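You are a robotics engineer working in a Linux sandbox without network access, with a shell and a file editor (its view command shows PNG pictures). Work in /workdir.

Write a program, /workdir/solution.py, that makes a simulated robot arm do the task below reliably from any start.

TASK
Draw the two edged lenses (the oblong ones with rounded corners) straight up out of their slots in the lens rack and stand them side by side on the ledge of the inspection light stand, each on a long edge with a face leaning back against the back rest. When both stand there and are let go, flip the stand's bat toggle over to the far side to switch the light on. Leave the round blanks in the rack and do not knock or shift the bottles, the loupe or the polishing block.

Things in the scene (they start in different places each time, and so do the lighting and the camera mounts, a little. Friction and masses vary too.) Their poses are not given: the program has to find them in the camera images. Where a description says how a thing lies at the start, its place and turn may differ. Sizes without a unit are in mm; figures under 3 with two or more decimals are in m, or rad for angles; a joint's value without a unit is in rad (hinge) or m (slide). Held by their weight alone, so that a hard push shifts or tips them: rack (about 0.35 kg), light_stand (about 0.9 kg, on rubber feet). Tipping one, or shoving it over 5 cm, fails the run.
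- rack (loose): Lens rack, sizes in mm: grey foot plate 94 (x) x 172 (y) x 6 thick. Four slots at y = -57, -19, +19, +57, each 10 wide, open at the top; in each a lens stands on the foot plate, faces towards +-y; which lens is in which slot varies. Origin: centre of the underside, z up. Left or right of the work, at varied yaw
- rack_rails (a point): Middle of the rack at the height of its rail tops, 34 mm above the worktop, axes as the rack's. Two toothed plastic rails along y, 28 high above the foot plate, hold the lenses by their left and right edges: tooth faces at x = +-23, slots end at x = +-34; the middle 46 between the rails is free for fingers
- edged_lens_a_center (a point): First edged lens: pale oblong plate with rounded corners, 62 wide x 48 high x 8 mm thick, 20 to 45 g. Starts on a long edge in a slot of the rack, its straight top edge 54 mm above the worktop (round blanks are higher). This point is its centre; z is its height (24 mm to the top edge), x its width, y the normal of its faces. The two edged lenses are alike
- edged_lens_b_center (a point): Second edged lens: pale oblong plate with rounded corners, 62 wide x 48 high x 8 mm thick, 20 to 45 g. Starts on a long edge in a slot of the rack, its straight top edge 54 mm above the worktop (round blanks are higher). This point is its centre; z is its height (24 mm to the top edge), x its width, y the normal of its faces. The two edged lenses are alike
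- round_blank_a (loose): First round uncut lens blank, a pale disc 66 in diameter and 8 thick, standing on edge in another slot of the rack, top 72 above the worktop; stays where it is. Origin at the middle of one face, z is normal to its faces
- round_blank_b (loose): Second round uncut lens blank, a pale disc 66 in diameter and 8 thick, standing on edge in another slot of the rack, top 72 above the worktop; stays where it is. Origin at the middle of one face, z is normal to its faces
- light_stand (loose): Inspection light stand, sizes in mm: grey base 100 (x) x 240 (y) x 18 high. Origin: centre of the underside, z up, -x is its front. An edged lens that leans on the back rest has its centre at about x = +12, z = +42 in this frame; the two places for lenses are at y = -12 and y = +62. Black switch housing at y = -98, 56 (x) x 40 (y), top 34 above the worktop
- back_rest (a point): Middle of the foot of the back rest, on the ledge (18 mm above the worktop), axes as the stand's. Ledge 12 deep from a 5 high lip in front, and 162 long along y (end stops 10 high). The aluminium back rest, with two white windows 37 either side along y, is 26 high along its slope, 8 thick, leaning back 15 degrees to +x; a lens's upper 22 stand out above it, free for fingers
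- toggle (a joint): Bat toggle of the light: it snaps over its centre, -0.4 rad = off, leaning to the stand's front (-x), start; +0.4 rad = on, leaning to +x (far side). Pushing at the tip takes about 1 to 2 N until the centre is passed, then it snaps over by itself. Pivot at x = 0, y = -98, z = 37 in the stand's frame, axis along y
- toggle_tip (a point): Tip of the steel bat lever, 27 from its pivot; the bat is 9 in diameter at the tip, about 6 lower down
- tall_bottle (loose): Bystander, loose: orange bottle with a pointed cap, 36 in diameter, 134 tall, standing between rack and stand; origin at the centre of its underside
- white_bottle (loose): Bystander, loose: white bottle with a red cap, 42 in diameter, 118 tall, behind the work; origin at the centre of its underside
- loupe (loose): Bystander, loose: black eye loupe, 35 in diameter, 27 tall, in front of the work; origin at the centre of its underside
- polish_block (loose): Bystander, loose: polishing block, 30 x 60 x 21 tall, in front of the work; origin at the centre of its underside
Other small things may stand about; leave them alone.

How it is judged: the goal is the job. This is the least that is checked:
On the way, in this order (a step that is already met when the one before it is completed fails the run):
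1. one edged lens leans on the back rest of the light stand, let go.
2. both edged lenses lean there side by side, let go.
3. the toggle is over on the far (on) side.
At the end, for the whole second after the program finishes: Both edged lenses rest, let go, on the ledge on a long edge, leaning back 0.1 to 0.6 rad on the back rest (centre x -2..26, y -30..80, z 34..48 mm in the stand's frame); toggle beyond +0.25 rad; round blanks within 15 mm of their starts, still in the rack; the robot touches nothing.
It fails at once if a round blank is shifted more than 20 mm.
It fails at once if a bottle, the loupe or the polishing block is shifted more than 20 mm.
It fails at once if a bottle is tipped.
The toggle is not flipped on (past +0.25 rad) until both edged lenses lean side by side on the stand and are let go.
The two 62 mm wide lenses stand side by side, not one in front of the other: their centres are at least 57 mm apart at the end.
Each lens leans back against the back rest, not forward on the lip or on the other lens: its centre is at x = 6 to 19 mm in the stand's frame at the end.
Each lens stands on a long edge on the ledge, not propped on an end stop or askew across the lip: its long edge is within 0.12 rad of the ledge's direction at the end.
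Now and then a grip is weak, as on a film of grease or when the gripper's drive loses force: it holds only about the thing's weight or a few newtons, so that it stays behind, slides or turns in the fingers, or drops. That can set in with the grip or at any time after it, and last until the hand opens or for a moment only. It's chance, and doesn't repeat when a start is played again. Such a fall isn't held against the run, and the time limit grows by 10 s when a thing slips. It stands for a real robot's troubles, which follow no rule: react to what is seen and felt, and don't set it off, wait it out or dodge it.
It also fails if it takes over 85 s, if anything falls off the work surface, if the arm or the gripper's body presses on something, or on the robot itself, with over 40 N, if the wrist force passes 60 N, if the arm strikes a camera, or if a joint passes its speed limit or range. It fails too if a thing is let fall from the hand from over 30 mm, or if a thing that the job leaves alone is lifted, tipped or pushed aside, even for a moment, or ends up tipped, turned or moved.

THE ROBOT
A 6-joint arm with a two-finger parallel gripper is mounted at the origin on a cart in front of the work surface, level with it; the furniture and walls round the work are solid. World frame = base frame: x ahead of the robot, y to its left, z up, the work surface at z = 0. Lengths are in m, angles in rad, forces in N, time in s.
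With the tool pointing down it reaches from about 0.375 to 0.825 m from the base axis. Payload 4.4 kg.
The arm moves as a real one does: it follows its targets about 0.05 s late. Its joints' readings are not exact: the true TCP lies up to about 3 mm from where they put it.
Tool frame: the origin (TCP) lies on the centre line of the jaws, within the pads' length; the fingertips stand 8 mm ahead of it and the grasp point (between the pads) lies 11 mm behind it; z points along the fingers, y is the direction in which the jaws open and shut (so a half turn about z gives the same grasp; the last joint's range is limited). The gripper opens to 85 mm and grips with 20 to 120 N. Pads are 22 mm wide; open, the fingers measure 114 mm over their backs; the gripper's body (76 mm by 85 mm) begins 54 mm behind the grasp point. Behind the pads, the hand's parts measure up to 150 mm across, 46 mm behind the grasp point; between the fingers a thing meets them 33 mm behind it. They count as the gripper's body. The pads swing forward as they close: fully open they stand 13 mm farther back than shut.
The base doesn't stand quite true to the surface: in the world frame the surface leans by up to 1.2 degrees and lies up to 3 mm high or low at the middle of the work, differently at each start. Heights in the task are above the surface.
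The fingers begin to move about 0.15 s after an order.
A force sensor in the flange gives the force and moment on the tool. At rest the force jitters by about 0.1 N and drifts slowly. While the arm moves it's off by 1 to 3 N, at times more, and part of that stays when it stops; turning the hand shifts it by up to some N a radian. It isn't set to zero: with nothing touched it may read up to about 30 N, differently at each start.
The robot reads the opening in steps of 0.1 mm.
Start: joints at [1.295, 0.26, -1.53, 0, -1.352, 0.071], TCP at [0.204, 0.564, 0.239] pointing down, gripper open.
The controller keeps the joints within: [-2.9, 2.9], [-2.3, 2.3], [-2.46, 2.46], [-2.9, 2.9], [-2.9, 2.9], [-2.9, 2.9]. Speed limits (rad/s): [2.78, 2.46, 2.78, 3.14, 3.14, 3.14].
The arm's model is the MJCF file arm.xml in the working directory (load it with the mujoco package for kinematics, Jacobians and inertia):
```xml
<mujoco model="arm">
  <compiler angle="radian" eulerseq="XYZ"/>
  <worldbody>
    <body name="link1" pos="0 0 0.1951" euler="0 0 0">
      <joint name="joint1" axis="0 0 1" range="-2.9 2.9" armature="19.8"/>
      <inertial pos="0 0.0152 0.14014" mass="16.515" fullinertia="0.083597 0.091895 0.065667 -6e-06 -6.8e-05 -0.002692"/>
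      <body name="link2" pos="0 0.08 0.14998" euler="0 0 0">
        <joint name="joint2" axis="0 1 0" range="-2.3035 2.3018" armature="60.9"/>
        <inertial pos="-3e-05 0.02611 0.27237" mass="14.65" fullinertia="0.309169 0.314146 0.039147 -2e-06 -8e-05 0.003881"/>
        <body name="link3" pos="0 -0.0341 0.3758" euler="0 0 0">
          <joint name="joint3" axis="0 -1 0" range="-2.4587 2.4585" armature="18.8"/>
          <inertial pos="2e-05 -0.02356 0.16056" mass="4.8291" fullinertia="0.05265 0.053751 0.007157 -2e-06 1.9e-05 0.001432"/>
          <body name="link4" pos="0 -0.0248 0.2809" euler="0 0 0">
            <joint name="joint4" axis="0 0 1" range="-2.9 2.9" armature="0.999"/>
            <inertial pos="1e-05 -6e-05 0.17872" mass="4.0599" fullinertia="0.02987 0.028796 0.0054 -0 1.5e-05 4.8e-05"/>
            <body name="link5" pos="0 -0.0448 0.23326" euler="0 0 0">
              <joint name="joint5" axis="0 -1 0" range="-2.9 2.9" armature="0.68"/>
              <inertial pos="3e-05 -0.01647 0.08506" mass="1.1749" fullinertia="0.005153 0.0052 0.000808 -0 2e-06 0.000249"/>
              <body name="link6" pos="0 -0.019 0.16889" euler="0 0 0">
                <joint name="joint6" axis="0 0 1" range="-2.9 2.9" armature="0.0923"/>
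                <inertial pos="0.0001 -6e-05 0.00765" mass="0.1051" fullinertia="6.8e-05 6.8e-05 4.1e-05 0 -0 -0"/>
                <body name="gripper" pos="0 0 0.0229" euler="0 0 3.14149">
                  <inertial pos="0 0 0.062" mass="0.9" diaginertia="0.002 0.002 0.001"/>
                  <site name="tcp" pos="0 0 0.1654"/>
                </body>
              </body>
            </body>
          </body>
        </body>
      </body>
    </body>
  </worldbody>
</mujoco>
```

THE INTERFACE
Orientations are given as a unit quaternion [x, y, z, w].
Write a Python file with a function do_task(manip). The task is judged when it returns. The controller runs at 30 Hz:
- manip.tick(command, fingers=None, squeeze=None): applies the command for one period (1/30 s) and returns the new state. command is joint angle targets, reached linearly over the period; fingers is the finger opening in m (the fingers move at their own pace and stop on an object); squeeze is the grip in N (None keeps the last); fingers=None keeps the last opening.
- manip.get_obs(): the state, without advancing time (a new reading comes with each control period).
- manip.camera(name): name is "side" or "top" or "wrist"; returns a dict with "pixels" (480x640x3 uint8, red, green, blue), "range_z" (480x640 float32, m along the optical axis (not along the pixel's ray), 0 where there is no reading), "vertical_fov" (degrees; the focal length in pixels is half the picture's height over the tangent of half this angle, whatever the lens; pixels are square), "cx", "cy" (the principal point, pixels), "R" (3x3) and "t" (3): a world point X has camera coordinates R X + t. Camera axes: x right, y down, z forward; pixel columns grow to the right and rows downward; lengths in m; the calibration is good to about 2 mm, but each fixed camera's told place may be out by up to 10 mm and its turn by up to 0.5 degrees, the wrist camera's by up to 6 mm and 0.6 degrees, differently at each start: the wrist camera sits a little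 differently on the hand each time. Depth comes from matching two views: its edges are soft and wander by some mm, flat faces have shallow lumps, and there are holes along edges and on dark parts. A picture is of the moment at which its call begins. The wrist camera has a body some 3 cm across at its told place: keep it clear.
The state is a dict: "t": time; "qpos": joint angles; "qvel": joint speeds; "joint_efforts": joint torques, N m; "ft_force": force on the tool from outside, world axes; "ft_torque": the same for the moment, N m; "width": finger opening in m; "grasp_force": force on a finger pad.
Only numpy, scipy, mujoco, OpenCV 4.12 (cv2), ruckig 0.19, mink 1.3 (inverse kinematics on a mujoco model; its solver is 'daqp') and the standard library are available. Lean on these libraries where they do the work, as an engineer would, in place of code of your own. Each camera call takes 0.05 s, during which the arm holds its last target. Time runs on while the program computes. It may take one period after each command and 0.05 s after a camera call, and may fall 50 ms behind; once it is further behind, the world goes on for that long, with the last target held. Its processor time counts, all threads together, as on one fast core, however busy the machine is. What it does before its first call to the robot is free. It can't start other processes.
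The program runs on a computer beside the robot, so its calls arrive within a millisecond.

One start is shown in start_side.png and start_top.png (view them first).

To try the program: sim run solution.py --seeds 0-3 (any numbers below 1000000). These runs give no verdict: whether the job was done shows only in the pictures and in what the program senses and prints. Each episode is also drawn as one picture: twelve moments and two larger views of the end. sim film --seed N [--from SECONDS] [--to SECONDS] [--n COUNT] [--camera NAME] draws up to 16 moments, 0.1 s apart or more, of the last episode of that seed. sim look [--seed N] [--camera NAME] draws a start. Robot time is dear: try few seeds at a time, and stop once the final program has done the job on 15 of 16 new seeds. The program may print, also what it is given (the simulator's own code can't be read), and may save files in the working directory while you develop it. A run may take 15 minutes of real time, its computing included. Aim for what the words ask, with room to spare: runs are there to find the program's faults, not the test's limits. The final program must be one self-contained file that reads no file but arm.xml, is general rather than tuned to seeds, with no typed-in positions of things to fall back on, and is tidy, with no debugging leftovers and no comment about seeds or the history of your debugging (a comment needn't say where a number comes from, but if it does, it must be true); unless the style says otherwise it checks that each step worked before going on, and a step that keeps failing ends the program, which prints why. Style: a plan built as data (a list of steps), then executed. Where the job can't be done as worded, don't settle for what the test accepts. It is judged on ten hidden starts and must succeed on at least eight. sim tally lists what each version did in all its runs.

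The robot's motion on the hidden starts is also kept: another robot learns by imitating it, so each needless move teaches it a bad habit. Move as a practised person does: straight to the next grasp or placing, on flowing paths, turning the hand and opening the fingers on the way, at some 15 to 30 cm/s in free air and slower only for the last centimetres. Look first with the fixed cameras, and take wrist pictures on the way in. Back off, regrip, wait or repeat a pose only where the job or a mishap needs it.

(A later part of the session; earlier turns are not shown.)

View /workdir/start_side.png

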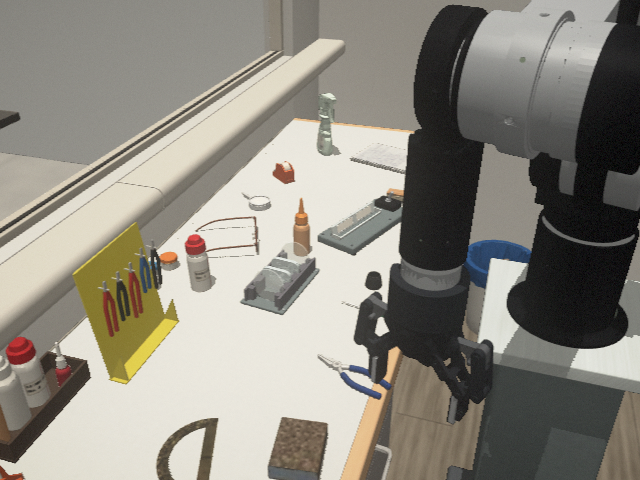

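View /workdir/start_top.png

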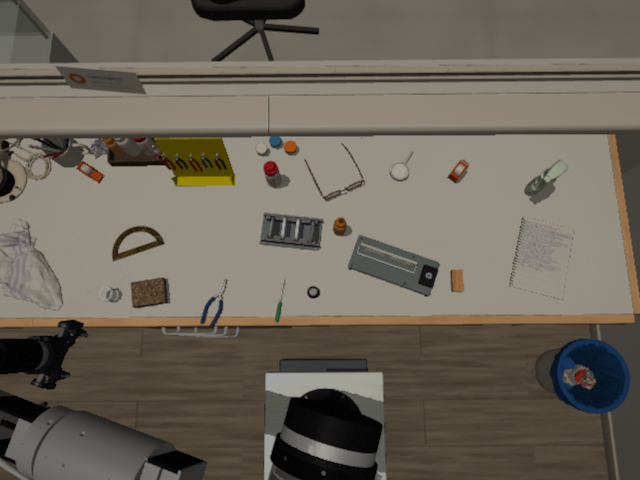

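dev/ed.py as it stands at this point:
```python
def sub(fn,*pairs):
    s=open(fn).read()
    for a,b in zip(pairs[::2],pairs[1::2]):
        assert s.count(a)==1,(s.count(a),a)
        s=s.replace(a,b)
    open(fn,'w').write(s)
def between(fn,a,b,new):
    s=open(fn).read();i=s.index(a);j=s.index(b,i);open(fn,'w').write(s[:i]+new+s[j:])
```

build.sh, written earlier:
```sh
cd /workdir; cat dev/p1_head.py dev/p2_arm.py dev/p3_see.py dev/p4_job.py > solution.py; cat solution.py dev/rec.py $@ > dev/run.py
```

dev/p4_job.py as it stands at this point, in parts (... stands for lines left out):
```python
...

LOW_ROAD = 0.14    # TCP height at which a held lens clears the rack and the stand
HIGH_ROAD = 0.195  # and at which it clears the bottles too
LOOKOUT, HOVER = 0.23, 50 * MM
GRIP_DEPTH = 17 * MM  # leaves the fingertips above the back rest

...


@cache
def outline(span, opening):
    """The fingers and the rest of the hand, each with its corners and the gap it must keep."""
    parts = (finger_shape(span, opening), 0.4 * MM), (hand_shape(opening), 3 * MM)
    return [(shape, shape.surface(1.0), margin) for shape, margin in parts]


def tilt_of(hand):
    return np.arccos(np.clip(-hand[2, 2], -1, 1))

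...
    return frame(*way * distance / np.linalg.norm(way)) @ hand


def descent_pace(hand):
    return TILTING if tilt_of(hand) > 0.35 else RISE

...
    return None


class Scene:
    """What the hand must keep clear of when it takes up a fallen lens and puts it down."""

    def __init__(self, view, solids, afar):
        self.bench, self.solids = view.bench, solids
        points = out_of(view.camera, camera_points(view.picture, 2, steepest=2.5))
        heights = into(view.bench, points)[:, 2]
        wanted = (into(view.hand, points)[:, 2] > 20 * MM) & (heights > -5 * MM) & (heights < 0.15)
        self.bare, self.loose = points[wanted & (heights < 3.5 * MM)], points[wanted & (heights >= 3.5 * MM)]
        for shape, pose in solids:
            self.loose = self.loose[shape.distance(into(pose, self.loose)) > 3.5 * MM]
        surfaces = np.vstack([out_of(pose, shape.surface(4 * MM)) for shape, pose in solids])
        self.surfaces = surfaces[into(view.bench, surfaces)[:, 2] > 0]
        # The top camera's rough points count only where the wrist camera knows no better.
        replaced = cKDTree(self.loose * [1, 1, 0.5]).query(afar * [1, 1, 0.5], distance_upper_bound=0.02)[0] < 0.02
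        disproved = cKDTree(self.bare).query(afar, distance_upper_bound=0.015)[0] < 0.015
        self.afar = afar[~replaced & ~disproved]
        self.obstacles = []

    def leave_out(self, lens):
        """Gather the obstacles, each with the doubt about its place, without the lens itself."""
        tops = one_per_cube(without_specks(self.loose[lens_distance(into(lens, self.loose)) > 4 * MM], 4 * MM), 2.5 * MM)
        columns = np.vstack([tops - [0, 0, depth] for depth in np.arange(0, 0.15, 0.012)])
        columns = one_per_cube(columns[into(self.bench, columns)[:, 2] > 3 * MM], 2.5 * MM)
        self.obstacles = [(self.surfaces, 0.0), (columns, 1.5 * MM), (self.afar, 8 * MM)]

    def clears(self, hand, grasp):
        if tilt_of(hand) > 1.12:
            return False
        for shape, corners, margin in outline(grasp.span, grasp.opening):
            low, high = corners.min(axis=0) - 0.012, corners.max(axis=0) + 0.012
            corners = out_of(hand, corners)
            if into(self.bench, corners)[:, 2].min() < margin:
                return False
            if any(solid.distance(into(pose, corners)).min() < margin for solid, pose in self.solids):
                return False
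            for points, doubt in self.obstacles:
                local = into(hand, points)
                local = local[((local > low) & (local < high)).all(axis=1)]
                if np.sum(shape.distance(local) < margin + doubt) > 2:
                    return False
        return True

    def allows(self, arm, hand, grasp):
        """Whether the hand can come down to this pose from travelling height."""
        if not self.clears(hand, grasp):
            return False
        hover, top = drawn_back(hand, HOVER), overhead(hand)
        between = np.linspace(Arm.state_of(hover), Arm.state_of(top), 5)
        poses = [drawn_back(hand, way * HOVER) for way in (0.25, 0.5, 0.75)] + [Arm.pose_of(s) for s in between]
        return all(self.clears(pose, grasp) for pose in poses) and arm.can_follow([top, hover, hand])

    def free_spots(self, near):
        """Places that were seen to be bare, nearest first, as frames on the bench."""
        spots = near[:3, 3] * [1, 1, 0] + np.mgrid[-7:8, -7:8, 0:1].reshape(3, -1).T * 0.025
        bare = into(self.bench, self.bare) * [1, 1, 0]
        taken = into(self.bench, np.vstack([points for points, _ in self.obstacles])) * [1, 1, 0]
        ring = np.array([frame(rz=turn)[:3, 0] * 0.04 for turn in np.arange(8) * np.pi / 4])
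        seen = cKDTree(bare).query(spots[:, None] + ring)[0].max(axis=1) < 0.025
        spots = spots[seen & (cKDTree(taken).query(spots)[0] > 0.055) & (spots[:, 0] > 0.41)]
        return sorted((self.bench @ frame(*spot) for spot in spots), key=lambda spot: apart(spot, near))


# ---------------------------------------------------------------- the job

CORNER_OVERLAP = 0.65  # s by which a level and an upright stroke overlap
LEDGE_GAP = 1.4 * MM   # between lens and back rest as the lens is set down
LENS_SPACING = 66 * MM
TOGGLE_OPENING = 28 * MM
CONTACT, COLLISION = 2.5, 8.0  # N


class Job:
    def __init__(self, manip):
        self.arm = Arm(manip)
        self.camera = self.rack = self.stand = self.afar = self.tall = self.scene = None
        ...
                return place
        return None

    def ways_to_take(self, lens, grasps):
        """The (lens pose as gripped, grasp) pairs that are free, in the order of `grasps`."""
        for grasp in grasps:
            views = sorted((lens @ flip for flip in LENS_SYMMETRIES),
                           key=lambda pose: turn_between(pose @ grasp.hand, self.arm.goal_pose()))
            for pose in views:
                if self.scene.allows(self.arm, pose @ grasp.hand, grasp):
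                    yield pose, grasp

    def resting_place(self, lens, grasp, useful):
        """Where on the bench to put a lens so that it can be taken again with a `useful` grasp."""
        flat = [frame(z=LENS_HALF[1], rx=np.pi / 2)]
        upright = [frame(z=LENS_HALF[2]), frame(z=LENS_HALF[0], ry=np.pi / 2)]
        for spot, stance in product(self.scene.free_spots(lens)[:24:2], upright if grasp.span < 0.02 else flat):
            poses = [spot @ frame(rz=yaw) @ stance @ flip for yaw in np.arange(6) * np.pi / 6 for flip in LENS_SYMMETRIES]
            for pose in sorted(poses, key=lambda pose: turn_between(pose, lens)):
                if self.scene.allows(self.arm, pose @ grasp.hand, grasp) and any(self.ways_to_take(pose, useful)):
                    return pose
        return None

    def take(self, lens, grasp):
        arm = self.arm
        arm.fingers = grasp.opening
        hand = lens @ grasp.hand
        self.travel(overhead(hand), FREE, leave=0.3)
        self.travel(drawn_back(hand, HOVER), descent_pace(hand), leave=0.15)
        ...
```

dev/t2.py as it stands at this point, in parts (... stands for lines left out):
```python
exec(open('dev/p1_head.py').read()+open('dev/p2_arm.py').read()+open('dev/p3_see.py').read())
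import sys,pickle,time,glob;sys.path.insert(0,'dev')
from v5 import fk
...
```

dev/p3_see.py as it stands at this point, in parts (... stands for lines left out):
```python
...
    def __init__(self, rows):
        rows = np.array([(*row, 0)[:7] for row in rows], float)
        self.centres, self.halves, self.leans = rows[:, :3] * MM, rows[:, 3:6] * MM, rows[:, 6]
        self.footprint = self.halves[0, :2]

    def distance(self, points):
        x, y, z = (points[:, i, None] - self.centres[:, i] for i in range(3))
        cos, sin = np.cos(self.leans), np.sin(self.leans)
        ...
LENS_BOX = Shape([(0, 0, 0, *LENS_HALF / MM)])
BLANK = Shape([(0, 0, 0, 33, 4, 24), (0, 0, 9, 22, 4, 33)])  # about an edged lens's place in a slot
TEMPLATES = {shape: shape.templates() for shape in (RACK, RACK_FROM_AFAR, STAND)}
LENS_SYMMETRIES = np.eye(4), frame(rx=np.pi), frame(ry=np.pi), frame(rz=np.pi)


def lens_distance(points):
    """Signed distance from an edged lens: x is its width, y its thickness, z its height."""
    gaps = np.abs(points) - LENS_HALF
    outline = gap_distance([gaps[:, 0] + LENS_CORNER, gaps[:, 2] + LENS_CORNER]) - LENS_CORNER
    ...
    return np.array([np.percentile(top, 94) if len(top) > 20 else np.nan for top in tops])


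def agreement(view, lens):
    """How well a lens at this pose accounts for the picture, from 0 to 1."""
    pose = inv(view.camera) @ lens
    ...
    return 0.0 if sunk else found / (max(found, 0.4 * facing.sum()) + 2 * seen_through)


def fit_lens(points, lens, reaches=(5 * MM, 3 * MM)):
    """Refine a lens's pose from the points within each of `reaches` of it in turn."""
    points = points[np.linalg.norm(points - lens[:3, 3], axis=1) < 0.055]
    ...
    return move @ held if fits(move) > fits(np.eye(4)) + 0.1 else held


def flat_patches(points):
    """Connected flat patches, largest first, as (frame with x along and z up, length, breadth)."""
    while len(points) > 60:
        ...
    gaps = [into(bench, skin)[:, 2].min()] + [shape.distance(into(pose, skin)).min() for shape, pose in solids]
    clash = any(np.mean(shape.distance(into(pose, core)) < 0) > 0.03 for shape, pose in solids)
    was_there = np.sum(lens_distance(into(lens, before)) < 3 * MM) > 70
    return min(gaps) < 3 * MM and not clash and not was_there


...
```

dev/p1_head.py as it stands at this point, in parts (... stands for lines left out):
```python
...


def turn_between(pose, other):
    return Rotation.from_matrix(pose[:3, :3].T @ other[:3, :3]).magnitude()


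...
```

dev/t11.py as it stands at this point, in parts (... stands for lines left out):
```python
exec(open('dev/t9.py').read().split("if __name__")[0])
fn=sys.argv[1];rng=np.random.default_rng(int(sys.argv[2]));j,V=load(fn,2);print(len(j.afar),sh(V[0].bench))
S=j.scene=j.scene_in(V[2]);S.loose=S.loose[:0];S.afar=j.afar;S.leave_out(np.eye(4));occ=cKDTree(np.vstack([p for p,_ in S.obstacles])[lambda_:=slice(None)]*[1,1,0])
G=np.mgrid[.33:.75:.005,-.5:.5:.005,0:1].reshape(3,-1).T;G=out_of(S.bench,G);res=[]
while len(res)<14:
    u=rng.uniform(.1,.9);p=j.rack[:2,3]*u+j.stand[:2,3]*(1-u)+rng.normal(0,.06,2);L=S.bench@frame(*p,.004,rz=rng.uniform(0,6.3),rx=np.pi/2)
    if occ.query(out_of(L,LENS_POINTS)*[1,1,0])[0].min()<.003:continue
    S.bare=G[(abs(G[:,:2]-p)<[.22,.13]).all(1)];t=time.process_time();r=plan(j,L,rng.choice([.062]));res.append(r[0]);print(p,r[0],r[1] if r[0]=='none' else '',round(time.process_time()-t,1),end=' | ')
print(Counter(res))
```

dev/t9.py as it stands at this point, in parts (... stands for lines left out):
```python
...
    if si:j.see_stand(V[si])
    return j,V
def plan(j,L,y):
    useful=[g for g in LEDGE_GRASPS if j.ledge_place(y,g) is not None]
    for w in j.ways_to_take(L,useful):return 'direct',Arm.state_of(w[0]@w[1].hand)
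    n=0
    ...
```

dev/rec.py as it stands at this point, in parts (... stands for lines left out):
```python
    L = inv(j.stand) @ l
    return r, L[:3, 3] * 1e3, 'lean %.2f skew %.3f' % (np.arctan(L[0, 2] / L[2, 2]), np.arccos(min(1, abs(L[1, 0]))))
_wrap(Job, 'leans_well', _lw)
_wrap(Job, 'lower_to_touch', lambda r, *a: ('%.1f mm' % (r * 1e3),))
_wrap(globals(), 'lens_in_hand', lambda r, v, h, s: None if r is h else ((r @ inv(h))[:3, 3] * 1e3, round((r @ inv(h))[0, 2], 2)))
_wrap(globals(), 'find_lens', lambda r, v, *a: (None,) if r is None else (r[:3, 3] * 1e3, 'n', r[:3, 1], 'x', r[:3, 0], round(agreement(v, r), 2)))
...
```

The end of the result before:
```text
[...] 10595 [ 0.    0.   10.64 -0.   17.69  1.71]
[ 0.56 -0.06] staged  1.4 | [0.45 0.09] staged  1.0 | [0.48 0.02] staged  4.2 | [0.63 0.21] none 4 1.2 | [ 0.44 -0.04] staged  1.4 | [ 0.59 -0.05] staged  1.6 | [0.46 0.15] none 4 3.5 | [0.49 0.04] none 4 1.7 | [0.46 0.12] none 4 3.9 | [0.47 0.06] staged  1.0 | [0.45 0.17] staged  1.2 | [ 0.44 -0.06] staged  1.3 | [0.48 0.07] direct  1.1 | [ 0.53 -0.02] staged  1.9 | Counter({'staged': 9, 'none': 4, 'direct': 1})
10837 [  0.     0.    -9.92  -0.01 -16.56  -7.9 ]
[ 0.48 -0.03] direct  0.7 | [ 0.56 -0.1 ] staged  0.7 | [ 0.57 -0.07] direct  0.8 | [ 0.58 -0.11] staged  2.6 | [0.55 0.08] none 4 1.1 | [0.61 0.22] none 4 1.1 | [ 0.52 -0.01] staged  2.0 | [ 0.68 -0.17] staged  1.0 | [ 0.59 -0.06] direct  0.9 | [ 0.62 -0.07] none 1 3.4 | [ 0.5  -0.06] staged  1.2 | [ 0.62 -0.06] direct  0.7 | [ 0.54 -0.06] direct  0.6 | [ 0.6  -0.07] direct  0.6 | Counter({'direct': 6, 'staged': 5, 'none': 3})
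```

```bash
cd /workdir; python - <<'E'
import sys;sys.path.insert(0,'dev')
from ed import *
f='dev/p4_job.py'
between(f,'class Scene:','# ---------------------------------------------------------------- the job','''class Scene:
    """What the hand must keep clear of when it takes up a fallen lens and puts it down.

    The rack, the stand and what stands in them are known solids. The rest is a relief:
    the greatest height over each cell of the bench.
    """

    GRID = 2 * MM

    def __init__(self, view, solids, afar):
        self.bench, self.solids = view.bench, solids
        points = out_of(view.camera, camera_points(view.picture, 2, steepest=2.5))
        heights = into(view.bench, points)[:, 2]
        wanted = (into(view.hand, points)[:, 2] > 20 * MM) & (heights > -5 * MM) & (heights < 0.15)
        self.bare, self.loose = cKDTree(points[wanted & (heights < 3.5 * MM)]), points[wanted & (heights >= 3.5 * MM)]
        for shape, pose in solids:
            self.loose = self.loose[shape.distance(into(pose, self.loose)) > 3.5 * MM]
        # The top camera's rough points count only where the wrist camera knows no better.
        replaced = cKDTree(self.loose * [1, 1, 0.5]).query(afar * [1, 1, 0.5], distance_upper_bound=0.02)[0] < 0.02
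        self.afar = afar[~replaced & (self.bare.query(afar, distance_upper_bound=0.015)[0] > 0.015)]
        self.reliefs = None

    def cells(self, points):
        size = np.subtract(*WORK_AREA[::-1]) / self.GRID
        return tuple(np.clip((points[:, :2] - WORK_AREA[0]) / self.GRID, 0, size).astype(int).T)

    def relief(self, points, widening):
        points = into(self.bench, points)
        heights = np.zeros(np.ravel(self.cells(np.array([WORK_AREA[1]]))) + 2, np.float32)
        np.maximum.at(heights, self.cells(points), points[:, 2])
        width = 2 * round(widening / self.GRID) + 1
        return cv2.dilate(heights, cv2.getStructuringElement(cv2.MORPH_ELLIPSE, (width, width)))

    def leave_out(self, lens):
        """Make the reliefs that the hand and the fingers are tested on, without the lens itself."""
        near = without_specks(self.loose[lens_distance(into(lens, self.loose)) > 4 * MM], 4 * MM)
        self.reliefs = [np.maximum(self.relief(near, room), self.relief(self.afar, room + 8 * MM))
                        for room in (6 * MM, 2 * MM)]

    def clears(self, hand, grasp):
        if tilt_of(hand) > 1.12:
            return False
        parts = [(out_of(hand, skin), gap) for skin, gap in hand_skin(grasp.span, grasp.opening)]
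        for (skin, gap), relief in zip(parts, self.reliefs):
            skin = into(self.bench, skin)
            if np.any(skin[:, 2] < relief[self.cells(skin)] + gap):
                return False
        for (skin, gap), (shape, pose) in product(parts, self.solids):
            skin = into(pose, skin[skin[:, 2] < 0.1])
            if np.any(shape.distance(skin[np.linalg.norm(skin - shape.centres[0], axis=1) < shape.radius]) < gap):
                return False
        return True

    def allows(self, arm, hand, grasp):
        """Whether the hand can come down to this pose from the high road."""
        if not self.clears(hand, grasp):
            return False
        hover, top = drawn_back(hand, HOVER), overhead(hand)
        between = np.linspace(Arm.state_of(hover), Arm.state_of(top), 5)
        poses = [drawn_back(hand, way * HOVER) for way in (0.25, 0.5, 0.75)] + [Arm.pose_of(s) for s in between]
        return all(self.clears(pose, grasp) for pose in poses) and arm.can_follow([top, hover, hand])

    def free_spots(self, near):
        """Frames on the bench with room round them: the nearest first, and unseen ones last."""
        spots = np.mgrid[0.42:0.65:0.03, -0.45:0.46:0.03, 0:1].reshape(3, -1).T
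        room = cv2.distanceTransform((self.reliefs[1] == 0).astype(np.uint8), cv2.DIST_L2, 5) * self.GRID
        spots = spots[room[self.cells(spots)] > 0.045]
        for shape, pose in self.solids:
            spots = spots[shape.distance(into(pose, out_of(self.bench, spots))) > 0.055]
        return sorted((self.bench @ frame(*spot) for spot in spots),
                      key=lambda spot: apart(spot, near) + 3 * min(self.bare.query(spot[:3, 3])[0], 0.04))


''')
between(f,'def outline','def tilt_of','''def hand_skin(span, opening):
    """Points on the hand and on the fingers, each with the gap they must keep."""
    return (hand_shape(opening).surface(10 * MM), 4 * MM), (finger_shape(span, opening).surface(4 * MM), 0.4 * MM)


''')
between(f,'    def ways_to_take','    def take(','''    def ways_to_take(self, lens, grasps):
        """The (lens pose as gripped, grasp) pairs that are free, in the order of `grasps`."""
        here = self.arm.goal_pose()
        for grasp in grasps:
            for pose in sorted((lens @ flip for flip in LENS_SYMMETRIES), key=lambda p: turn_between(p @ grasp.hand, here)):
                if self.scene.allows(self.arm, pose @ grasp.hand, grasp):
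                    yield pose, grasp

    def resting_place(self, lens, grasp, useful):
        """Where on the bench to put a lens so that it can be taken again with a `useful` grasp."""
        if grasp.span < 0.02:
            stances = frame(z=LENS_HALF[2]), frame(z=LENS_HALF[0], ry=np.pi / 2)
        else:
            stances = (frame(z=LENS_HALF[1], rx=np.pi / 2),)
        stances = [frame(rz=yaw) @ stance @ flip for stance in stances
                   for yaw in np.arange(8) * np.pi / 8 for flip in LENS_SYMMETRIES]
        stances = sorted((s for s in stances if tilt_of(s @ grasp.hand) < 1.12), key=lambda s: turn_between(s, lens))
        for spot, stance in product(self.scene.free_spots(lens)[:50], stances):
            pose = spot @ stance
            if self.scene.allows(self.arm, pose @ grasp.hand, grasp, also=lambda: any(self.ways_to_take(pose, useful))):
                return pose
        return None

''')
sub(f,'if self.scene.allows(self.arm, pose @ grasp.hand, grasp, also=lambda: any(self.ways_to_take(pose, useful))):','if any(self.ways_to_take(pose, useful)) and self.scene.allows(self.arm, pose @ grasp.hand, grasp):')
sub('dev/p3_see.py','''        self.footprint = self.halves[0, :2]
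''','''        self.footprint = self.halves[0, :2]
        self.radius = np.max(np.linalg.norm(np.abs(self.centres - self.centres[0]) + self.halves, axis=1)) + 0.01
''')
sub('dev/p1_head.py','return Rotation.from_matrix(pose[:3, :3].T @ other[:3, :3]).magnitude()','return np.arccos(np.clip((np.sum(pose[:3, :3] * other[:3, :3]) - 1) / 2, -1, 1))')
sub('dev/t11.py',"np.vstack([p for p,_ in S.obstacles])[lambda_:=slice(None)]","np.vstack([j.afar]+[out_of(p,s.surface(.005)) for s,p in S.solids])","S.bare=G[(abs(G[:,:2]-p)<[.22,.13]).all(1)]","S.bare=cKDTree(G[(abs(G[:,:2]-p)<[.22,.13]).all(1)])")
E
sh dev/build.sh; export OMP_NUM_THREADS=1 OPENBLAS_NUM_THREADS=1; python dev/t9.py | head -11; for f in data/run_15326_1669.pkl data/run_15342_1670.pkl data/run_15338_1671.pkl data/run_15327_1675.pkl; do python dev/t11.py $f 0 > /tmp/$(basename $f).txt & done; wait; cat /tmp/run_*.txt
```

```text
6 [616.87  33.09   3.07] ('none', 0) 0.203537015 0.449625344
7 [617.23  33.03   3.06] ('none', 0) 0.20361963100000025 0.45723154899999985
3 None 0.2652642599999999
4 None 0.2508054999999998
5 None 0.4305481450000004
6 None 0.27141733599999984
7 None 0.26690778099999957
8 None 0.2579486829999995
9 None 0.2618271569999999
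6 [459.91  78.71   6.85] ('staged', array([ 0.46,  0.08,  0.01,  0.01, -0.01,  2.71]), array([0.48, 0.06, 0.01])) 0.1626765299999997 0.7227411140000006
8 [458.55  79.39   6.96] ('direct', array([0.46, 0.08, 0.01, 0.01, 0.83, 2.13])) 0.16418156699999997 0.5941620030000001
10575 [  0.     0.    -1.06  -0.    -1.56 -18.23]
[ 0.41 -0.05] staged  0.8 | [ 0.34 -0.05] staged  0.7 | [ 0.4  -0.08] staged  0.8 | [ 0.36 -0.03] staged  0.6 | [0.43 0.  ] staged  0.8 | [0.44 0.19] staged  0.9 | [ 0.6  -0.08] none 0 0.6 | [ 0.41 -0.05] staged  0.6 | [ 0.6  -0.07] staged  0.6 | [ 0.38 -0.07] staged  0.6 | [ 0.4  -0.11] staged  0.8 | [ 0.37 -0.07] staged  0.6 | [ 0.38 -0.07] staged  0.8 | [ 0.4  -0.06] staged  0.6 | Counter({'staged': 13, 'none': 1})
10848 [  0.     0.     0.     0.     2.14 -18.84]
[ 0.48 -0.01] direct  0.4 | [ 0.56 -0.1 ] staged  0.4 | [ 0.58 -0.1 ] staged  0.5 | [ 0.68 -0.17] staged  0.6 | [0.48 0.03] staged  1.8 | [ 0.5  -0.04] staged  0.8 | [ 0.57 -0.12] staged  0.4 | [ 0.53 -0.08] staged  0.4 | [0.51 0.16] staged  1.9 | [ 0.44 -0.06] staged  0.6 | [0.63 0.19] direct  0.4 | [ 0.51 -0.13] staged  0.8 | [ 0.67 -0.17] none 0 0.6 | [ 0.52 -0.36] staged  0.4 | Counter({'staged': 11, 'direct': 2, 'none': 1})
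10595 [ 0.    0.   10.64 -0.   17.69  1.71]
[ 0.56 -0.06] staged  0.6 | [0.45 0.09] staged  0.6 | [0.48 0.02] staged  1.6 | [0.63 0.21] staged  0.5 | [ 0.44 -0.04] staged  0.7 | [ 0.59 -0.05] none 0 0.6 | [0.46 0.15] staged  1.1 | [0.49 0.04] staged  0.7 | [0.46 0.12] staged  0.8 | [0.47 0.06] staged  0.7 | [0.45 0.17] staged  0.7 | [ 0.44 -0.06] staged  0.6 | [0.48 0.07] direct  0.6 | [ 0.53 -0.02] staged  0.8 | Counter({'staged': 12, 'none': 1, 'direct': 1})
10837 [  0.     0.    -9.92  -0.01 -16.56  -7.9 ]
[ 0.48 -0.03] direct  0.5 | [ 0.56 -0.1 ] staged  0.7 | [ 0.57 -0.07] direct  0.3 | [ 0.58 -0.11] staged  1.0 | [0.55 0.08] staged  0.8 | [0.61 0.22] staged  0.5 | [ 0.52 -0.01] staged  0.9 | [ 0.68 -0.17] staged  0.7 | [ 0.59 -0.06] direct  0.3 | [ 0.62 -0.07] none 0 0.3 | [ 0.5  -0.06] staged  0.7 | [ 0.62 -0.06] staged  1.3 | [ 0.54 -0.06] direct  0.6 | [ 0.6  -0.07] direct  0.4 | Counter({'staged': 8, 'direct': 5, 'none': 1})
```

```bash
cd /workdir; python - <<'E'
import sys;sys.path.insert(0,'dev')
from ed import *
f='dev/p3_see.py'
between(f,'def agreement','def fit_lens','''def evidence(view, lens):
    """The shares of a lens's near side that the picture confirms and that it sees past."""
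    pose = inv(view.camera) @ lens
    points = out_of(pose, LENS_POINTS)
    facing = -np.sum(LENS_NORMALS @ pose[:3, :3].T * points, axis=1) / np.linalg.norm(points, axis=1)
    points, facing = points[facing > 0.3], facing[facing > 0.3]
    errors = (depth_towards(view.picture, points) - points[:, 2]) * facing
    return np.average(np.abs(errors) < 2 * MM, weights=facing), np.average(errors > 2 * MM, weights=facing)


def agreement(view, lens):
    """How well a lens at this pose accounts for the picture, from 0 to 1; it may be partly hidden."""
    confirmed, refuted = evidence(view, lens)
    return confirmed / (max(confirmed, 0.4) + 2 * refuted)


''')
sub(f,'return min(gaps) < 3 * MM and not clash','return abs(min(gaps)) < 3 * MM and not clash')
f='dev/p4_job.py'
sub(f,'for room in (6 * MM, 2 * MM)','for room in (4 * MM, 2 * MM)','surface(10 * MM), 4 * MM)','surface(10 * MM), 3 * MM)')
s=open(f).read();s=s[:s.index('# ---------------------------------------------------------------- the job')]
open(f,'w').write(s+'''# ---------------------------------------------------------------- the job

CORNER_OVERLAP = 0.65  # s by which a level and an upright stroke overlap
LOOK_AHEAD = 0.34      # s before the end of an approach at which the picture is taken
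FAR_PLACE, NEAR_PLACE, LEAST_SPACING = 62 * MM, -12 * MM, 68 * MM
LEDGE_GAP = 1.4 * MM   # between lens and back rest as the lens is set down
TOGGLE_OPENING = 28 * MM
CONTACT, COLLISION = 2.5, 8.0  # N


class Job:
    def __init__(self, manip):
        self.arm = Arm(manip)
        self.camera = self.scene = None
        self.rack = self.stand = None     # poses
        self.afar = self.tall = None      # the other things, as the top camera saw them
        self.stand_points = []
        self.edged, self.blanks = [], []  # slots
        self.placed = []                  # lens poses in the stand's frame
        self.grasp = self.held = None     # held: the lens's pose in the tool frame
        self.lost_at = None               # a pose near a lens that has gone astray

    # ---- looking

    def view(self):
        return self.camera.view(self.arm.picture("wrist"))

    def see_rack(self, view):
        rack = seated(self.rack, view.bench)
        self.rack = fit_fixture(RACK, fixture_points(RACK, view.points, rack), rack)

    def see_stand(self, view):
        """Fit the stand to all views of it so far; a single one may show neither of its ends."""
        stand = seated(self.stand, view.bench) if self.stand_points else search_near(STAND, view, self.stand)
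        points = fixture_points(STAND, view.points, stand)
        for lens in self.placed:
            points = points[lens_distance(into(stand @ lens, points)) > 8 * MM]
        self.stand = fit_fixture(STAND, np.vstack(self.stand_points + [points]), stand)
        self.stand_points.append(points)

    def see_placed(self, view):
        """Strike off a placed lens that the picture shows to be gone."""
        for index, lens in reversed(list(enumerate(self.placed))):
            pose = seated(self.stand, view.bench) @ lens
            confirmed, refuted = evidence(view, pose)
            if refuted > max(0.3, confirmed):
                del self.placed[index]

    def leans_well(self, lens):
        """Whether a lens stands on the ledge as it should, with room for the other."""
        local = inv(self.stand) @ lens
        x, y, z = local[:3, 3] / MM
        lean = np.arctan2(local[0, 2] * np.sign(local[2, 2]), abs(local[2, 2]))
        spaced = abs(y - self.placed[0][1, 3] / MM) > 60 if self.placed else abs(y - 25) > 23
        square = abs(local[1, 0]) > np.cos(0.09)
        return spaced and square and 8 < x < 17 and -27 < y < 77 and 39 < z < 44.5 and 0.18 < lean < 0.53

    def scene_in(self, view):
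        if not self.stand_points and np.sum(STAND.covers(into(self.stand, view.points), 0.0)) > 2000:
            with suppress(StepFailed):
                stand = search_near(STAND, view, self.stand)
                self.stand = fit_fixture(STAND, fixture_points(STAND, view.points, stand), stand)
        self.see_placed(view)
        rack, stand = seated(self.rack, view.bench), seated(self.stand, view.bench)
        solids = ([(RACK, rack), (STAND, stand), (TOGGLE, stand)]
                  + [(BLANK, rack @ in_slot(slot)) for slot in self.blanks]
                  + [(LENS_BOX, rack @ in_slot(slot)) for slot in self.edged]
                  + [(LENS_BOX, stand @ lens) for lens in self.placed])
        return Scene(view, solids, self.afar)

    # ---- moving, with or without a lens

    def lens_gone(self):
        return self.held is not None and self.arm.obs["width"] < self.grasp.span - 3 * MM

    def check_grip(self):
        if self.lens_gone():
            self.lost_at, self.held = self.arm.pose(), None
            self.arm.brake()
            raise StepFailed("the lens slipped out of the fingers")

    def travel(self, pose, pace, leave, bow=STRAIGHT):
        self.arm.head_for(pose, pace, bow)
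        self.arm.run(leave, until=self.lens_gone)
        self.check_grip()

    def cross_to(self, hand):
        """Go to above a pose on an arc past the bottles, or on the high road if none will do."""
        here = self.arm.goal_pose()
        height = HIGH_ROAD if self.held is not None else HIGH_ROAD - 0.03
        if here[2, 3] < height - MM:
            if apart(here, hand) < 0.1:
                return
            bow = bow_past(here[:2, 3], hand[:2, 3], self.tall, height - 3 * MM)
            if bow is not None:
                self.travel(overhead(hand, LOW_ROAD), FREE, CORNER_OVERLAP, bow)
                return
            self.travel(at_height(here, height), RISE, leave=0.45)
        self.travel(overhead(hand, height), FREE, CORNER_OVERLAP if tilt_of(hand) < 0.35 else 0.4)

    def lower(self, pose, pace, force, leave=0.0):
        """Come down until the upward push has grown by `force`; True if it did."""
        arm, zero = self.arm, self.arm.force()
        arm.head_for(pose, pace)
        met = arm.run(leave, until=lambda: self.lens_gone() or arm.obs["ft_force"][2] - zero[2] > force)
        self.check_grip()
        if met:
            arm.stop_here()
        return met

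    def reach_down(self, hand):
        """Bring the open fingers down beside a lens."""
        if self.lower(hand, NEAR, COLLISION, leave=0.12):
            self.travel(drawn_back(hand, HOVER), TILTING, leave=0.3)
            raise StepFailed("the fingers met something on the way to the lens")

    def set_down(self, hand):
        """Lower the held lens until it touches, which is due at this pose, and let it go."""
        doubt = 1.5 * MM if self.grasp is RACK_GRASP else 4 * MM
        if not self.lower(raised(hand, doubt), NEAR, COLLISION, leave=0.12):
            self.lower(raised(hand, -doubt - 2 * MM), TOUCH, CONTACT)
        self.let_go()

    def let_go(self):
        """Open, and start to draw the fingers off along their length."""
        arm = self.arm
        arm.fingers, self.held, self.lost_at = release_opening(self.grasp), None, arm.goal_pose()
        arm.wait(0.8, until=lambda: arm.obs["width"] > self.grasp.span + 4 * MM)
        self.travel(arm.goal_pose() @ frame(z=-28 * MM), RISE, leave=0.42)

    def grip_and_lift(self, grasp, height):
        arm, hand, widths = self.arm, self.arm.goal_pose(), [np.inf]

        def closed():
            widths.append(arm.obs["width"])
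            return widths[-1] < grasp.span + 1.5 * MM and widths[-2] - widths[-1] < 1.5 * MM

        arm.fingers, arm.squeeze, self.grasp = 0.0, grasp.squeeze, grasp
        arm.wait(1.0, until=closed)
        if abs(widths[-1] - grasp.span) > 4 * MM:
            self.let_go()
            raise StepFailed("the fingers did not close on the lens")
        self.held, self.lost_at = inv(grasp.hand), None
        if tilt_of(hand) > 0.05:
            self.travel(drawn_back(hand, HOVER), TILTING, leave=0.3)
        self.travel(overhead(hand, height), upright_pace(hand), leave=0.5)

    def facing_rack(self, hand):
        """Of the two equal ways to hold the hand at the rack, the one nearer to that at the stand."""
        def effort(pose):
            turn = Arm.state_of(pose)[5]
            strained = abs(turn - np.arctan2(self.rack[1, 3], self.rack[0, 3])) > 2.45
            return strained, abs(turn - heading(self.stand) - np.pi / 2)

        return min((hand, hand @ HALF_TURN), key=effort)

    def draw_from_rack(self):
        slot = self.edged.pop(0)
        rough = self.lost_at = self.facing_rack(self.rack @ in_slot(slot) @ RACK_GRASP.hand)
        if apart(rough, self.arm.goal_pose()) > 0.1:
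            self.cross_to(rough)
        self.arm.fingers = RACK_GRASP.opening
        self.travel(raised(rough, HOVER), RISE, LOOK_AHEAD)
        view = self.view()
        self.see_rack(view)
        lens = lens_in_slot(view, self.rack, slot)
        if lens is None:
            raise StepFailed("the lens does not stand in its slot")
        hand = lens @ RACK_GRASP.hand
        hand = min((hand, hand @ HALF_TURN), key=lambda pose: turn_between(pose, rough))
        self.travel(raised(hand, HOVER), RISE, LOOK_AHEAD)
        self.reach_down(hand)
        try:
            self.grip_and_lift(RACK_GRASP, LOW_ROAD)
        except StepFailed:
            if (self.lost_at - hand)[2, 3] < 45 * MM:  # too low for the lens to have left its slot
                self.edged.insert(0, slot)
                self.lost_at = None
            raise

    def free_places(self):
        """The usual free place along the ledge, then one farther from its neighbour."""
        taken = self.placed[0][1, 3] if self.placed else -np.inf
        if taken < (FAR_PLACE + NEAR_PLACE) / 2:
            return max(FAR_PLACE, taken + LEAST_SPACING), FAR_PLACE + 10 * MM
        return min(NEAR_PLACE, taken - LEAST_SPACING), NEAR_PLACE - 10 * MM

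    def ledge_place(self, grasp):
        """A place along the ledge at which a lens held with `grasp` can be set down, or None."""
        released = grasp._replace(opening=release_opening(grasp))
        for y in self.free_places():
            hand = self.stand @ on_ledge(y, LEDGE_GAP) @ grasp.hand
            if grasp is RACK_GRASP or self.scene.allows(self.arm, hand, released):
                return y
        return None

    # ---- taking up a lens that has gone astray

    def look_for_lens(self):
        """Look round the place where the lens was lost, ending above it; returns its pose."""
        arm = self.arm
        arm.fingers = RACK_GRASP.opening
        facing = frame(rz=np.clip(arm.goal[5], -1.8, 1.8)) @ DOWNWARD

        def lookout(place):
            return frame(np.clip(place[0], 0.4, 0.64), np.clip(place[1], -0.48, 0.48), LOOKOUT) @ facing

        if arm.goal[2] < HIGH_ROAD - MM:
            self.travel(overhead(arm.goal_pose(), LOOKOUT), upright_pace(arm.goal_pose()), leave=0.5)
        offsets = (0, 0), (-0.17, 0), (-0.1, 0.2), (0.1, 0.2), (0.17, 0), (0.1, -0.2), (-0.1, -0.2)
        spots = [lookout(self.lost_at[:3, 3] + facing[:3, :2] @ offset) for offset in offsets]
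        for _ in range(len(spots)):
            spot = spots.pop(0)
            self.travel(spot, FREE, leave=0.0)
            view = self.view()
            self.scene = self.scene_in(view)
            lens = find_lens(view, self.scene.loose, self.scene.solids, self.afar)
            if lens is None:
                continue
            above = lookout(lens[:3, 3] - 0.02 * facing[:3, 0])
            if apart(above, spot) < 0.07:
                self.scene.leave_out(lens)
                self.lost_at = spot
                return laid_flat(lens, view.bench)
            spots.insert(0, above)
        raise StepFailed("the lens is nowhere to be seen")

    def useful_grasps(self):
        return [grasp for grasp in LEDGE_GRASPS if self.ledge_place(grasp) is not None]

    def ways_to_take(self, lens, grasps):
        """The (lens pose as gripped, grasp) pairs that are free, in the order of `grasps`."""
        here, poses = self.arm.goal_pose(), [lens @ flip for flip in LENS_SYMMETRIES]
        for grasp in grasps:
            for pose in sorted(poses, key=lambda pose: turn_between(pose @ grasp.hand, here)):
                if self.scene.allows(self.arm, pose @ grasp.hand, grasp):
                    yield pose, grasp

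    def resting_place(self, lens, grasp, useful):
        """Where on the bench to put a lens so that it can be taken again with a `useful` grasp."""
        stances = [frame(rz=yaw) @ stance @ flip
                   for stance, yaw, flip in product(LENS_STANCES, np.arange(8) * np.pi / 8, LENS_SYMMETRIES)]
        stances = sorted((stance for stance in stances if tilt_of(stance @ grasp.hand) < MOST_TILT),
                         key=lambda stance: turn_between(stance, lens))
        for spot, stance in product(self.scene.free_spots(lens)[:40], stances):
            pose = spot @ stance
            if any(self.ways_to_take(pose, useful)) and self.scene.allows(self.arm, pose @ grasp.hand, grasp):
                return pose
        return None

    def take(self, lens, grasp):
        self.arm.fingers = grasp.opening
        hand = lens @ grasp.hand
        self.travel(overhead(hand), FREE, leave=0.3)
        self.travel(drawn_back(hand, HOVER), upright_pace(hand), leave=0.2)
        view = self.view()
        seen = laid_flat(fit_lens(off_bench(view), lens), view.bench)
        if agreement(view, seen) > 0.5 and turn_between(seen, lens) < 0.15:
            hand = seen @ grasp.hand
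        self.travel(drawn_back(hand, HOVER), NEAR, leave=0.3)
        self.reach_down(drawn_back(hand, 3 * MM))
        self.lower(hand, TOUCH, CONTACT, leave=0.1)
        self.grip_and_lift(grasp, HIGH_ROAD)

    def put_on_bench(self, lens):
        hand = lens @ inv(self.held)
        self.travel(overhead(hand), FREE, leave=0.3)
        self.travel(raised(hand, HOVER), upright_pace(hand), leave=0.3)
        self.set_down(hand)

    def take_up_again(self):
        """Find the lens and take it; if no grasp that fits the ledge is free, move it first."""
        for _ in range(3):
            lens = self.look_for_lens()
            for slot in set(range(len(SLOTS))) - set(self.edged + self.blanks):
                local = inv(self.rack @ in_slot(slot)) @ lens
                if np.linalg.norm(local[:3, 3]) < 6 * MM and abs(local[2, 2]) > 0.97:
                    self.edged.insert(0, slot)
                    self.draw_from_rack()
                    return
            if self.leans_well(lens):
                self.placed.append(inv(self.stand) @ lens)
                self.lost_at = None
                return
            useful = self.useful_grasps()
            for pose, grasp in self.ways_to_take(lens, useful):
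                self.take(pose, grasp)
                return
            for pose, grasp in islice(self.ways_to_take(lens, OTHER_GRASPS + LEDGE_GRASPS), 3):
                rest = self.resting_place(pose, grasp, useful)
                if rest is not None:
                    self.take(pose, grasp)
                    self.put_on_bench(rest)
                    break
            else:
                raise StepFailed("the lens lies where no grasp is free")
        raise StepFailed("the lens cannot be brought to a grasp that fits the ledge")

    def accept_turned_lens(self, view):
        """A lens has turned far in the fingers: go on if the hand can make up for it."""
        self.scene = self.scene_in(view)
        self.scene.leave_out(view.hand @ self.held)
        self.grasp = self.grasp._replace(hand=inv(self.held))
        if self.ledge_place(self.grasp) is None:
            rest = self.resting_place(view.hand @ self.held, self.grasp, self.useful_grasps())
            if rest is not None:
                self.travel(overhead(self.arm.goal_pose()), TILTING, leave=0.3)
                self.put_on_bench(rest)
                raise StepFailed("the lens turned too far in the fingers")

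    # ---- the steps

    def look_at_bench(self):
        wrist, top = self.arm.picture("wrist"), self.arm.picture("top")
        bench, self.stand, self.rack, self.afar = survey(top)
        self.camera = WristCamera(wrist, self.arm.pose(), self.arm.obs["width"], bench)

    def find_edged_lenses(self):
        rough = self.rack
        self.arm.fingers = RACK_GRASP.opening
        over = self.facing_rack(rough @ frame(z=BOTTLE_TOP + 0.045) @ DOWNWARD)
        self.travel(over, FREE, leave=0.55)
        self.travel(raised(over, -0.05), RISE, leave=0.55)
        view = self.view()
        rack = search_near(RACK, view, rough)
        rack = fit_fixture(RACK, fixture_points(RACK, view.points, rack), rack)
        tops = slot_tops(view, rack)
        self.edged = list(np.flatnonzero(np.abs(tops - EDGED_TOP) < 6 * MM))
        self.blanks = list(np.flatnonzero(tops > EDGED_TOP + 9 * MM))
        if len(self.edged) != 2 or len(self.blanks) != 2:
            raise StepFailed("the rack does not show two edged lenses and two blanks")
        # Most of the top camera's error is the same all over the bench.
        shift = frame(*(rack - rough)[:3, 3])
        self.rack, self.stand, self.afar = rack, seated(shift @ self.stand, view.bench), out_of(shift, self.afar)
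        self.tall = cKDTree(self.afar[self.afar[:, 2] > 55 * MM, :2])

    def fetch_lens(self):
        if self.lost_at is None and self.edged:
            self.draw_from_rack()
        else:
            self.lost_at = self.stand if self.lost_at is None else self.lost_at
            self.take_up_again()

    def stand_lens(self, exit_height):
        if self.held is None:  # it was found to have fallen into its place
            return

        def aim():
            y = self.ledge_place(self.grasp) or self.free_places()[0]
            return on_ledge(y, LEDGE_GAP)

        place = aim()
        hand = self.stand @ place @ inv(self.held)
        self.cross_to(hand)
        self.travel(raised(hand, HOVER), upright_pace(hand), LOOK_AHEAD)
        view = self.view()
        self.see_stand(view)
        self.held = lens_in_hand(view, self.held, self.grasp.span)
        if turn_between(inv(self.held), self.grasp.hand) > 0.25:
            self.arm.run()
            self.accept_turned_lens(view)
            place = aim()
        hand = self.stand @ place @ inv(self.held)
        self.travel(raised(hand, HOVER), upright_pace(hand), LOOK_AHEAD)
        self.set_down(hand)

        height = exit_height if self.grasp is RACK_GRASP else HIGH_ROAD
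        self.arm.head_for(overhead(self.arm.goal_pose(), height, tilt=0.0), upright_pace(hand))
        self.arm.wait(0.25)
        view = self.view()
        self.see_placed(view)
        lens = fit_lens(view.points, seated(self.stand, view.bench) @ place)
        if agreement(view, lens) < 0.5 or not self.leans_well(lens):
            raise StepFailed("the lens does not lean on the back rest")
        self.placed.append(inv(self.stand) @ lens)
        self.lost_at = None
        self.arm.run(leave=CORNER_OVERLAP)

    def check_both_lenses(self):
        if len(self.placed) < 2:
            raise StepFailed("one of the lenses is no longer on the ledge")

    def flip_toggle(self):
        """Straddle the bat and push it with the flat of the near pad, rising as its tip does."""
        arm = self.arm

        def pad(x, z):
            """The hand with the tip of the near pad's face at x and z, in mm in the stand's frame."""
            place = x * MM + TOGGLE_OPENING / 2, TOGGLE_Y, z * MM + fingertip_reach(TOGGLE_OPENING)
            return self.stand @ frame(*place, rz=np.pi / 2) @ DOWNWARD

        arm.fingers = TOGGLE_OPENING
        if arm.goal[2] > LOW_ROAD:
            self.travel(overhead(pad(-19, 47)), FREE, CORNER_OVERLAP)
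        else:
            self.travel(pad(-19, 92), RISE, leave=0.5)
        self.travel(pad(-19, 47), RISE, leave=0.22)
        zero = arm.force()
        arm.head_for(pad(0, 54), PUSH)
        if arm.run(leave=0.2, until=lambda: np.linalg.norm(arm.obs["ft_force"] - zero) > COLLISION):
            arm.stop_here()
        self.travel(pad(0, 120), RISE, leave=0.0)
        view = self.view()
        if not toggle_is_on(view, seated(self.stand, view.bench)):
            raise StepFailed("the toggle is not over on the far side")


# `back` is how many steps to go back when a step fails with the hand empty.
Step = namedtuple("Step", "name action arguments back", defaults=((), 0))
ATTEMPTS = 4

PLAN = [
    Step("look at the bench", Job.look_at_bench),
    Step("find the edged lenses", Job.find_edged_lenses),
    Step("fetch the first lens", Job.fetch_lens),
    Step("stand the first lens on the ledge", Job.stand_lens, (LOW_ROAD,), back=1),
    Step("fetch the second lens", Job.fetch_lens),
    Step("stand the second lens on the ledge", Job.stand_lens, (TOGGLE_ROAD,), back=1),
    Step("have both lenses on the ledge", Job.check_both_lenses, back=2),
    Step("flip the toggle", Job.flip_toggle),
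]


def do_task(manip):
    job, failures, index = Job(manip), Counter(), 0
    while index < len(PLAN):
        step = PLAN[index]
        try:
            step.action(job, *step.arguments)
            index += 1
        except StepFailed as reason:
            failures[index] += 1
            print(f"{job.arm.obs['t']:.1f} s, {step.name}: {reason}")
            if failures[index] == ATTEMPTS:
                print(f"Giving up: could not {step.name}.")
                job.arm.run()
                return
            if job.held is None:
                index -= step.back
    print("Both lenses stand on the ledge and the toggle is on.")
''')
sub(f,'def descent_pace','def upright_pace','if tilt_of(hand) > 1.12','if tilt_of(hand) > MOST_TILT','LOOKOUT, HOVER = 0.23, 50 * MM','TOGGLE_ROAD = 0.1   # at which the empty fingers clear the placed lenses\nLOOKOUT, HOVER = 0.23, 50 * MM\nMOST_TILT = 1.12')
sub('dev/p3_see.py','''frame(rz=np.pi)


def lens_distance''','''frame(rz=np.pi)
LENS_STANCES = frame(z=LENS_HALF[1], rx=np.pi / 2), frame(z=LENS_HALF[2]), frame(z=LENS_HALF[0], ry=np.pi / 2)


def lens_distance''','def flat_patches','''def toggle_is_on(view, stand):
    points = into(stand, view.points) - [0, TOGGLE_Y, 58 * MM]
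    tip = points[(np.abs(points) < np.array([22, 10, 7]) * MM).all(axis=1)]
    return len(tip) >= 5 and np.median(tip[:, 0]) > 2 * MM


def flat_patches''')
sub('dev/t9.py','j.ledge_place(y,g)','j.ledge_place(g)')
sub('dev/rec.py',"_wrap(Job, 'lower_to_touch', lambda r, *a: ('%.1f mm' % (r * 1e3),))","_wrap(Job, 'lower', lambda r, j, p, pace, *a: (r, 'touch %.1f mm above stroke end' % ((j.arm.goal_pose() - p)[2, 3] * 1e3)) if r or pace is TOUCH else None)")
E
echo "SALT=1; SPAN=(0.5,2.6)" > dev/x_par.py; sh dev/build.sh dev/x_drop.py dev/x_par.py;  python dev/t9.py | head -2; sim run dev/run.py --seeds 7-10
```

```text
6 [616.87  33.09   3.07] ('none', 0) 0.3506193419999999 0.562120164
7 [617.23  33.03   3.06] ('none', 0) 0.31829136199999963 0.5267503850000006
seed 7: ran (44.23 s, 1.22 s of it while the program computed)
  peaks (forces smoothed over 0.04 s; joint_speed as a share of its limit): {'wrist_N': 25.2, 'joint_speed': 0.66}
  printed:
      inject 1 2.29
    7.7 s, stand the first lens on the ledge: the lens slipped out of the fingers
      [8.97] find_lens [418.9  300.54   9.24] n [-0.01 -0.03  1.  ] x [ 0.89 -0.46 -0.  ] 0.83
      [10.40] find_lens [420.16 301.79   9.11] n [-0.01 -0.03  1.  ] x [ 0.77 -0.64 -0.01] 0.92
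      [10.40] leans_well False [-101.98  -22.5     4.  ] lean -1.57 skew 0.611
      [10.40] take span 62 open 74 [ 0.42  0.3   0.01  0.01 -0.02  0.88]
      [14.60] lower False touch 0.0 mm above stroke end
      [19.27] lower True touch 6.7 mm above stroke end
      [21.17] find_lens [510.46 148.87   7.58] n [-0.01 -0.01  1.  ] x [-0.72  0.69  0.  ] 0.93
      [21.17] leans_well False [ -53.37 -194.36    4.  ] lean 1.57 skew 0.549
      [21.17] take span 62 open 74 [ 0.51  0.15  0.01  0.01 -0.86  0.81]
      [24.73] lower False touch 0.0 mm above stroke end
      [30.85] lower True touch 6.7 mm above stroke end
      [31.58] leans_well True [11.86 62.51 41.14] lean 0.37 skew 0.003
      [39.77] lower True touch 3.9 mm above stroke end
      [40.47] leans_well True [ 11.88 -11.01  41.89] lean 0.30 skew 0.008
    Both lenses stand on the ledge and the toggle is on.
      stalls [(np.float64(9.0), np.float64(0.31)), (np.float64(10.4), np.float64(0.57)), (np.float64(21.2), np.float64(0.23))] weak None 
      data/run_16201_2117.pkl
seed 8: ran (41.03 s, 1.41 s of it while the program computed)
  peaks (forces smoothed over 0.04 s; joint_speed as a share of its limit): {'wrist_N': 35.35, 'joint_speed': 0.54}
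  printed:
      inject 1 0.65
    5.2 s, stand the first lens on the ledge: the lens slipped out of the fingers
      [5.96] find_lens None
      [7.50] find_lens [397.51  33.11   5.83] n [0.   0.01 1.  ] x [-0.25 -0.97  0.01] 0.94
      [7.50] leans_well False [-183.14  212.45    3.88] lean -1.57 skew 0.168
      [7.50] take span 48 open 60 [0.4  0.03 0.01 0.01 0.   1.32]
      [11.52] lower False touch 0.0 mm above stroke end
      [16.22] lower True touch 6.1 mm above stroke end
      [18.12] find_lens [420.19  60.     5.37] n [0.01 0.   1.  ] x [ 0.92  0.39 -0.01] 0.93
      [18.12] leans_well False [-162.89  241.22    3.9 ] lean -1.56 skew 1.079
      [18.12] take span 62 open 74 [ 0.42  0.06  0.01 -0.01  0.84 -1.17]
      [22.79] lower False touch 0.0 mm above stroke end
      [28.51] lower True touch 6.4 mm above stroke end
      [29.24] leans_well True [12.48 61.41 41.72] lean 0.32 skew 0.008
      [36.56] lower True touch 4.1 mm above stroke end
      [37.26] leans_well True [ 12.31 -12.01  41.76] lean 0.35 skew 0.008
    Both lenses stand on the ledge and the toggle is on.
      stalls [(np.float64(6.0), np.float64(0.29)), (np.float64(7.5), np.float64(0.55)), (np.float64(18.1), np.float64(0.47))] weak None 
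      data/run_16211_2119.pkl
seed 9: ran (32.37 s, 0.53 s of it while the program computed)
  peaks (forces smoothed over 0.04 s; joint_speed as a share of its limit): {'wrist_N': 8.95, 'joint_speed': 0.6}
  printed:
      inject 2 0.97
      [7.47] lens_in_hand [0.4  0.   1.18] -0.02
      [9.22] lower False touch 0.0 mm above stroke end
      [9.92] leans_well True [12.67 61.82 41.49] lean 0.32 skew 0.012
    14.3 s, stand the second lens on the ledge: the lens slipped out of the fingers
      [15.58] find_lens [471.53  66.78   4.7 ] n [0.02 0.   1.  ] x [ 0.92 -0.39 -0.01] 0.94
      [16.70] find_lens [471.91  66.36   4.77] n [0.01 0.   1.  ] x [ 0.91 -0.42 -0.01] 0.93
      [16.70] leans_well False [-190.56 -151.78    5.58] lean -1.57 skew 0.802
      [16.70] take span 62 open 74 [0.47 0.06 0.01 0.01 0.85 1.14]
      [20.62] lower False touch 0.0 mm above stroke end
      [26.44] lower True touch 5.3 mm above stroke end
      [27.18] leans_well True [ 12.51 -11.86  41.45] lean 0.31 skew 0.007
    Both lenses stand on the ledge and the toggle is on.
      stalls [(np.float64(16.7), np.float64(0.36))] weak [5.27 9.32] 5.678601935505867
      data/run_16178_2121.pkl
seed 10: ran (32.12 s, 0.57 s of it while the program computed)
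  peaks (forces smoothed over 0.04 s; joint_speed as a share of its limit): {'wrist_N': 11.85, 'joint_speed': 0.69}
  printed:
      inject 1 1.46
      [6.25] lens_in_hand [-0.19  0.   10.77] -0.01
    6.5 s, stand the first lens on the ledge: the lens slipped out of the fingers
      [7.87] find_lens [ 552.32 -147.1    26.29] n [-0.1  -0.04  0.99] x [-0.31  0.95  0.01] 0.92
      [7.87] leans_well False [-22.94  71.65  25.86] lean 1.45 skew 0.037
      [7.87] take span 62 open 74 [ 0.56 -0.15  0.03  0.01 -0.8   0.31]
      [12.09] lower False touch 0.0 mm above stroke end
      [18.24] lower True touch 7.1 mm above stroke end
      [18.98] leans_well True [10.95 63.33 39.65] lean 0.43 skew 0.035
      [27.66] lower True touch 4.1 mm above stroke end
      [28.36] leans_well True [ 11.38 -11.28  41.62] lean 0.30 skew 0.010
    Both lenses stand on the ledge and the toggle is on.
      stalls [(np.float64(7.9), np.float64(0.39))] weak [4.88 6.18] 4.638430327177048
      data/run_16168_2120.pkl
seed 7 drawn, picture: /workdir/pics/film_25_7.png
seed 8 drawn, picture: /workdir/pics/film_25_8.png
seed 9 drawn, picture: /workdir/pics/film_25_9.png
seed 10 drawn, picture: /workdir/pics/film_25_10.png
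4 run
```

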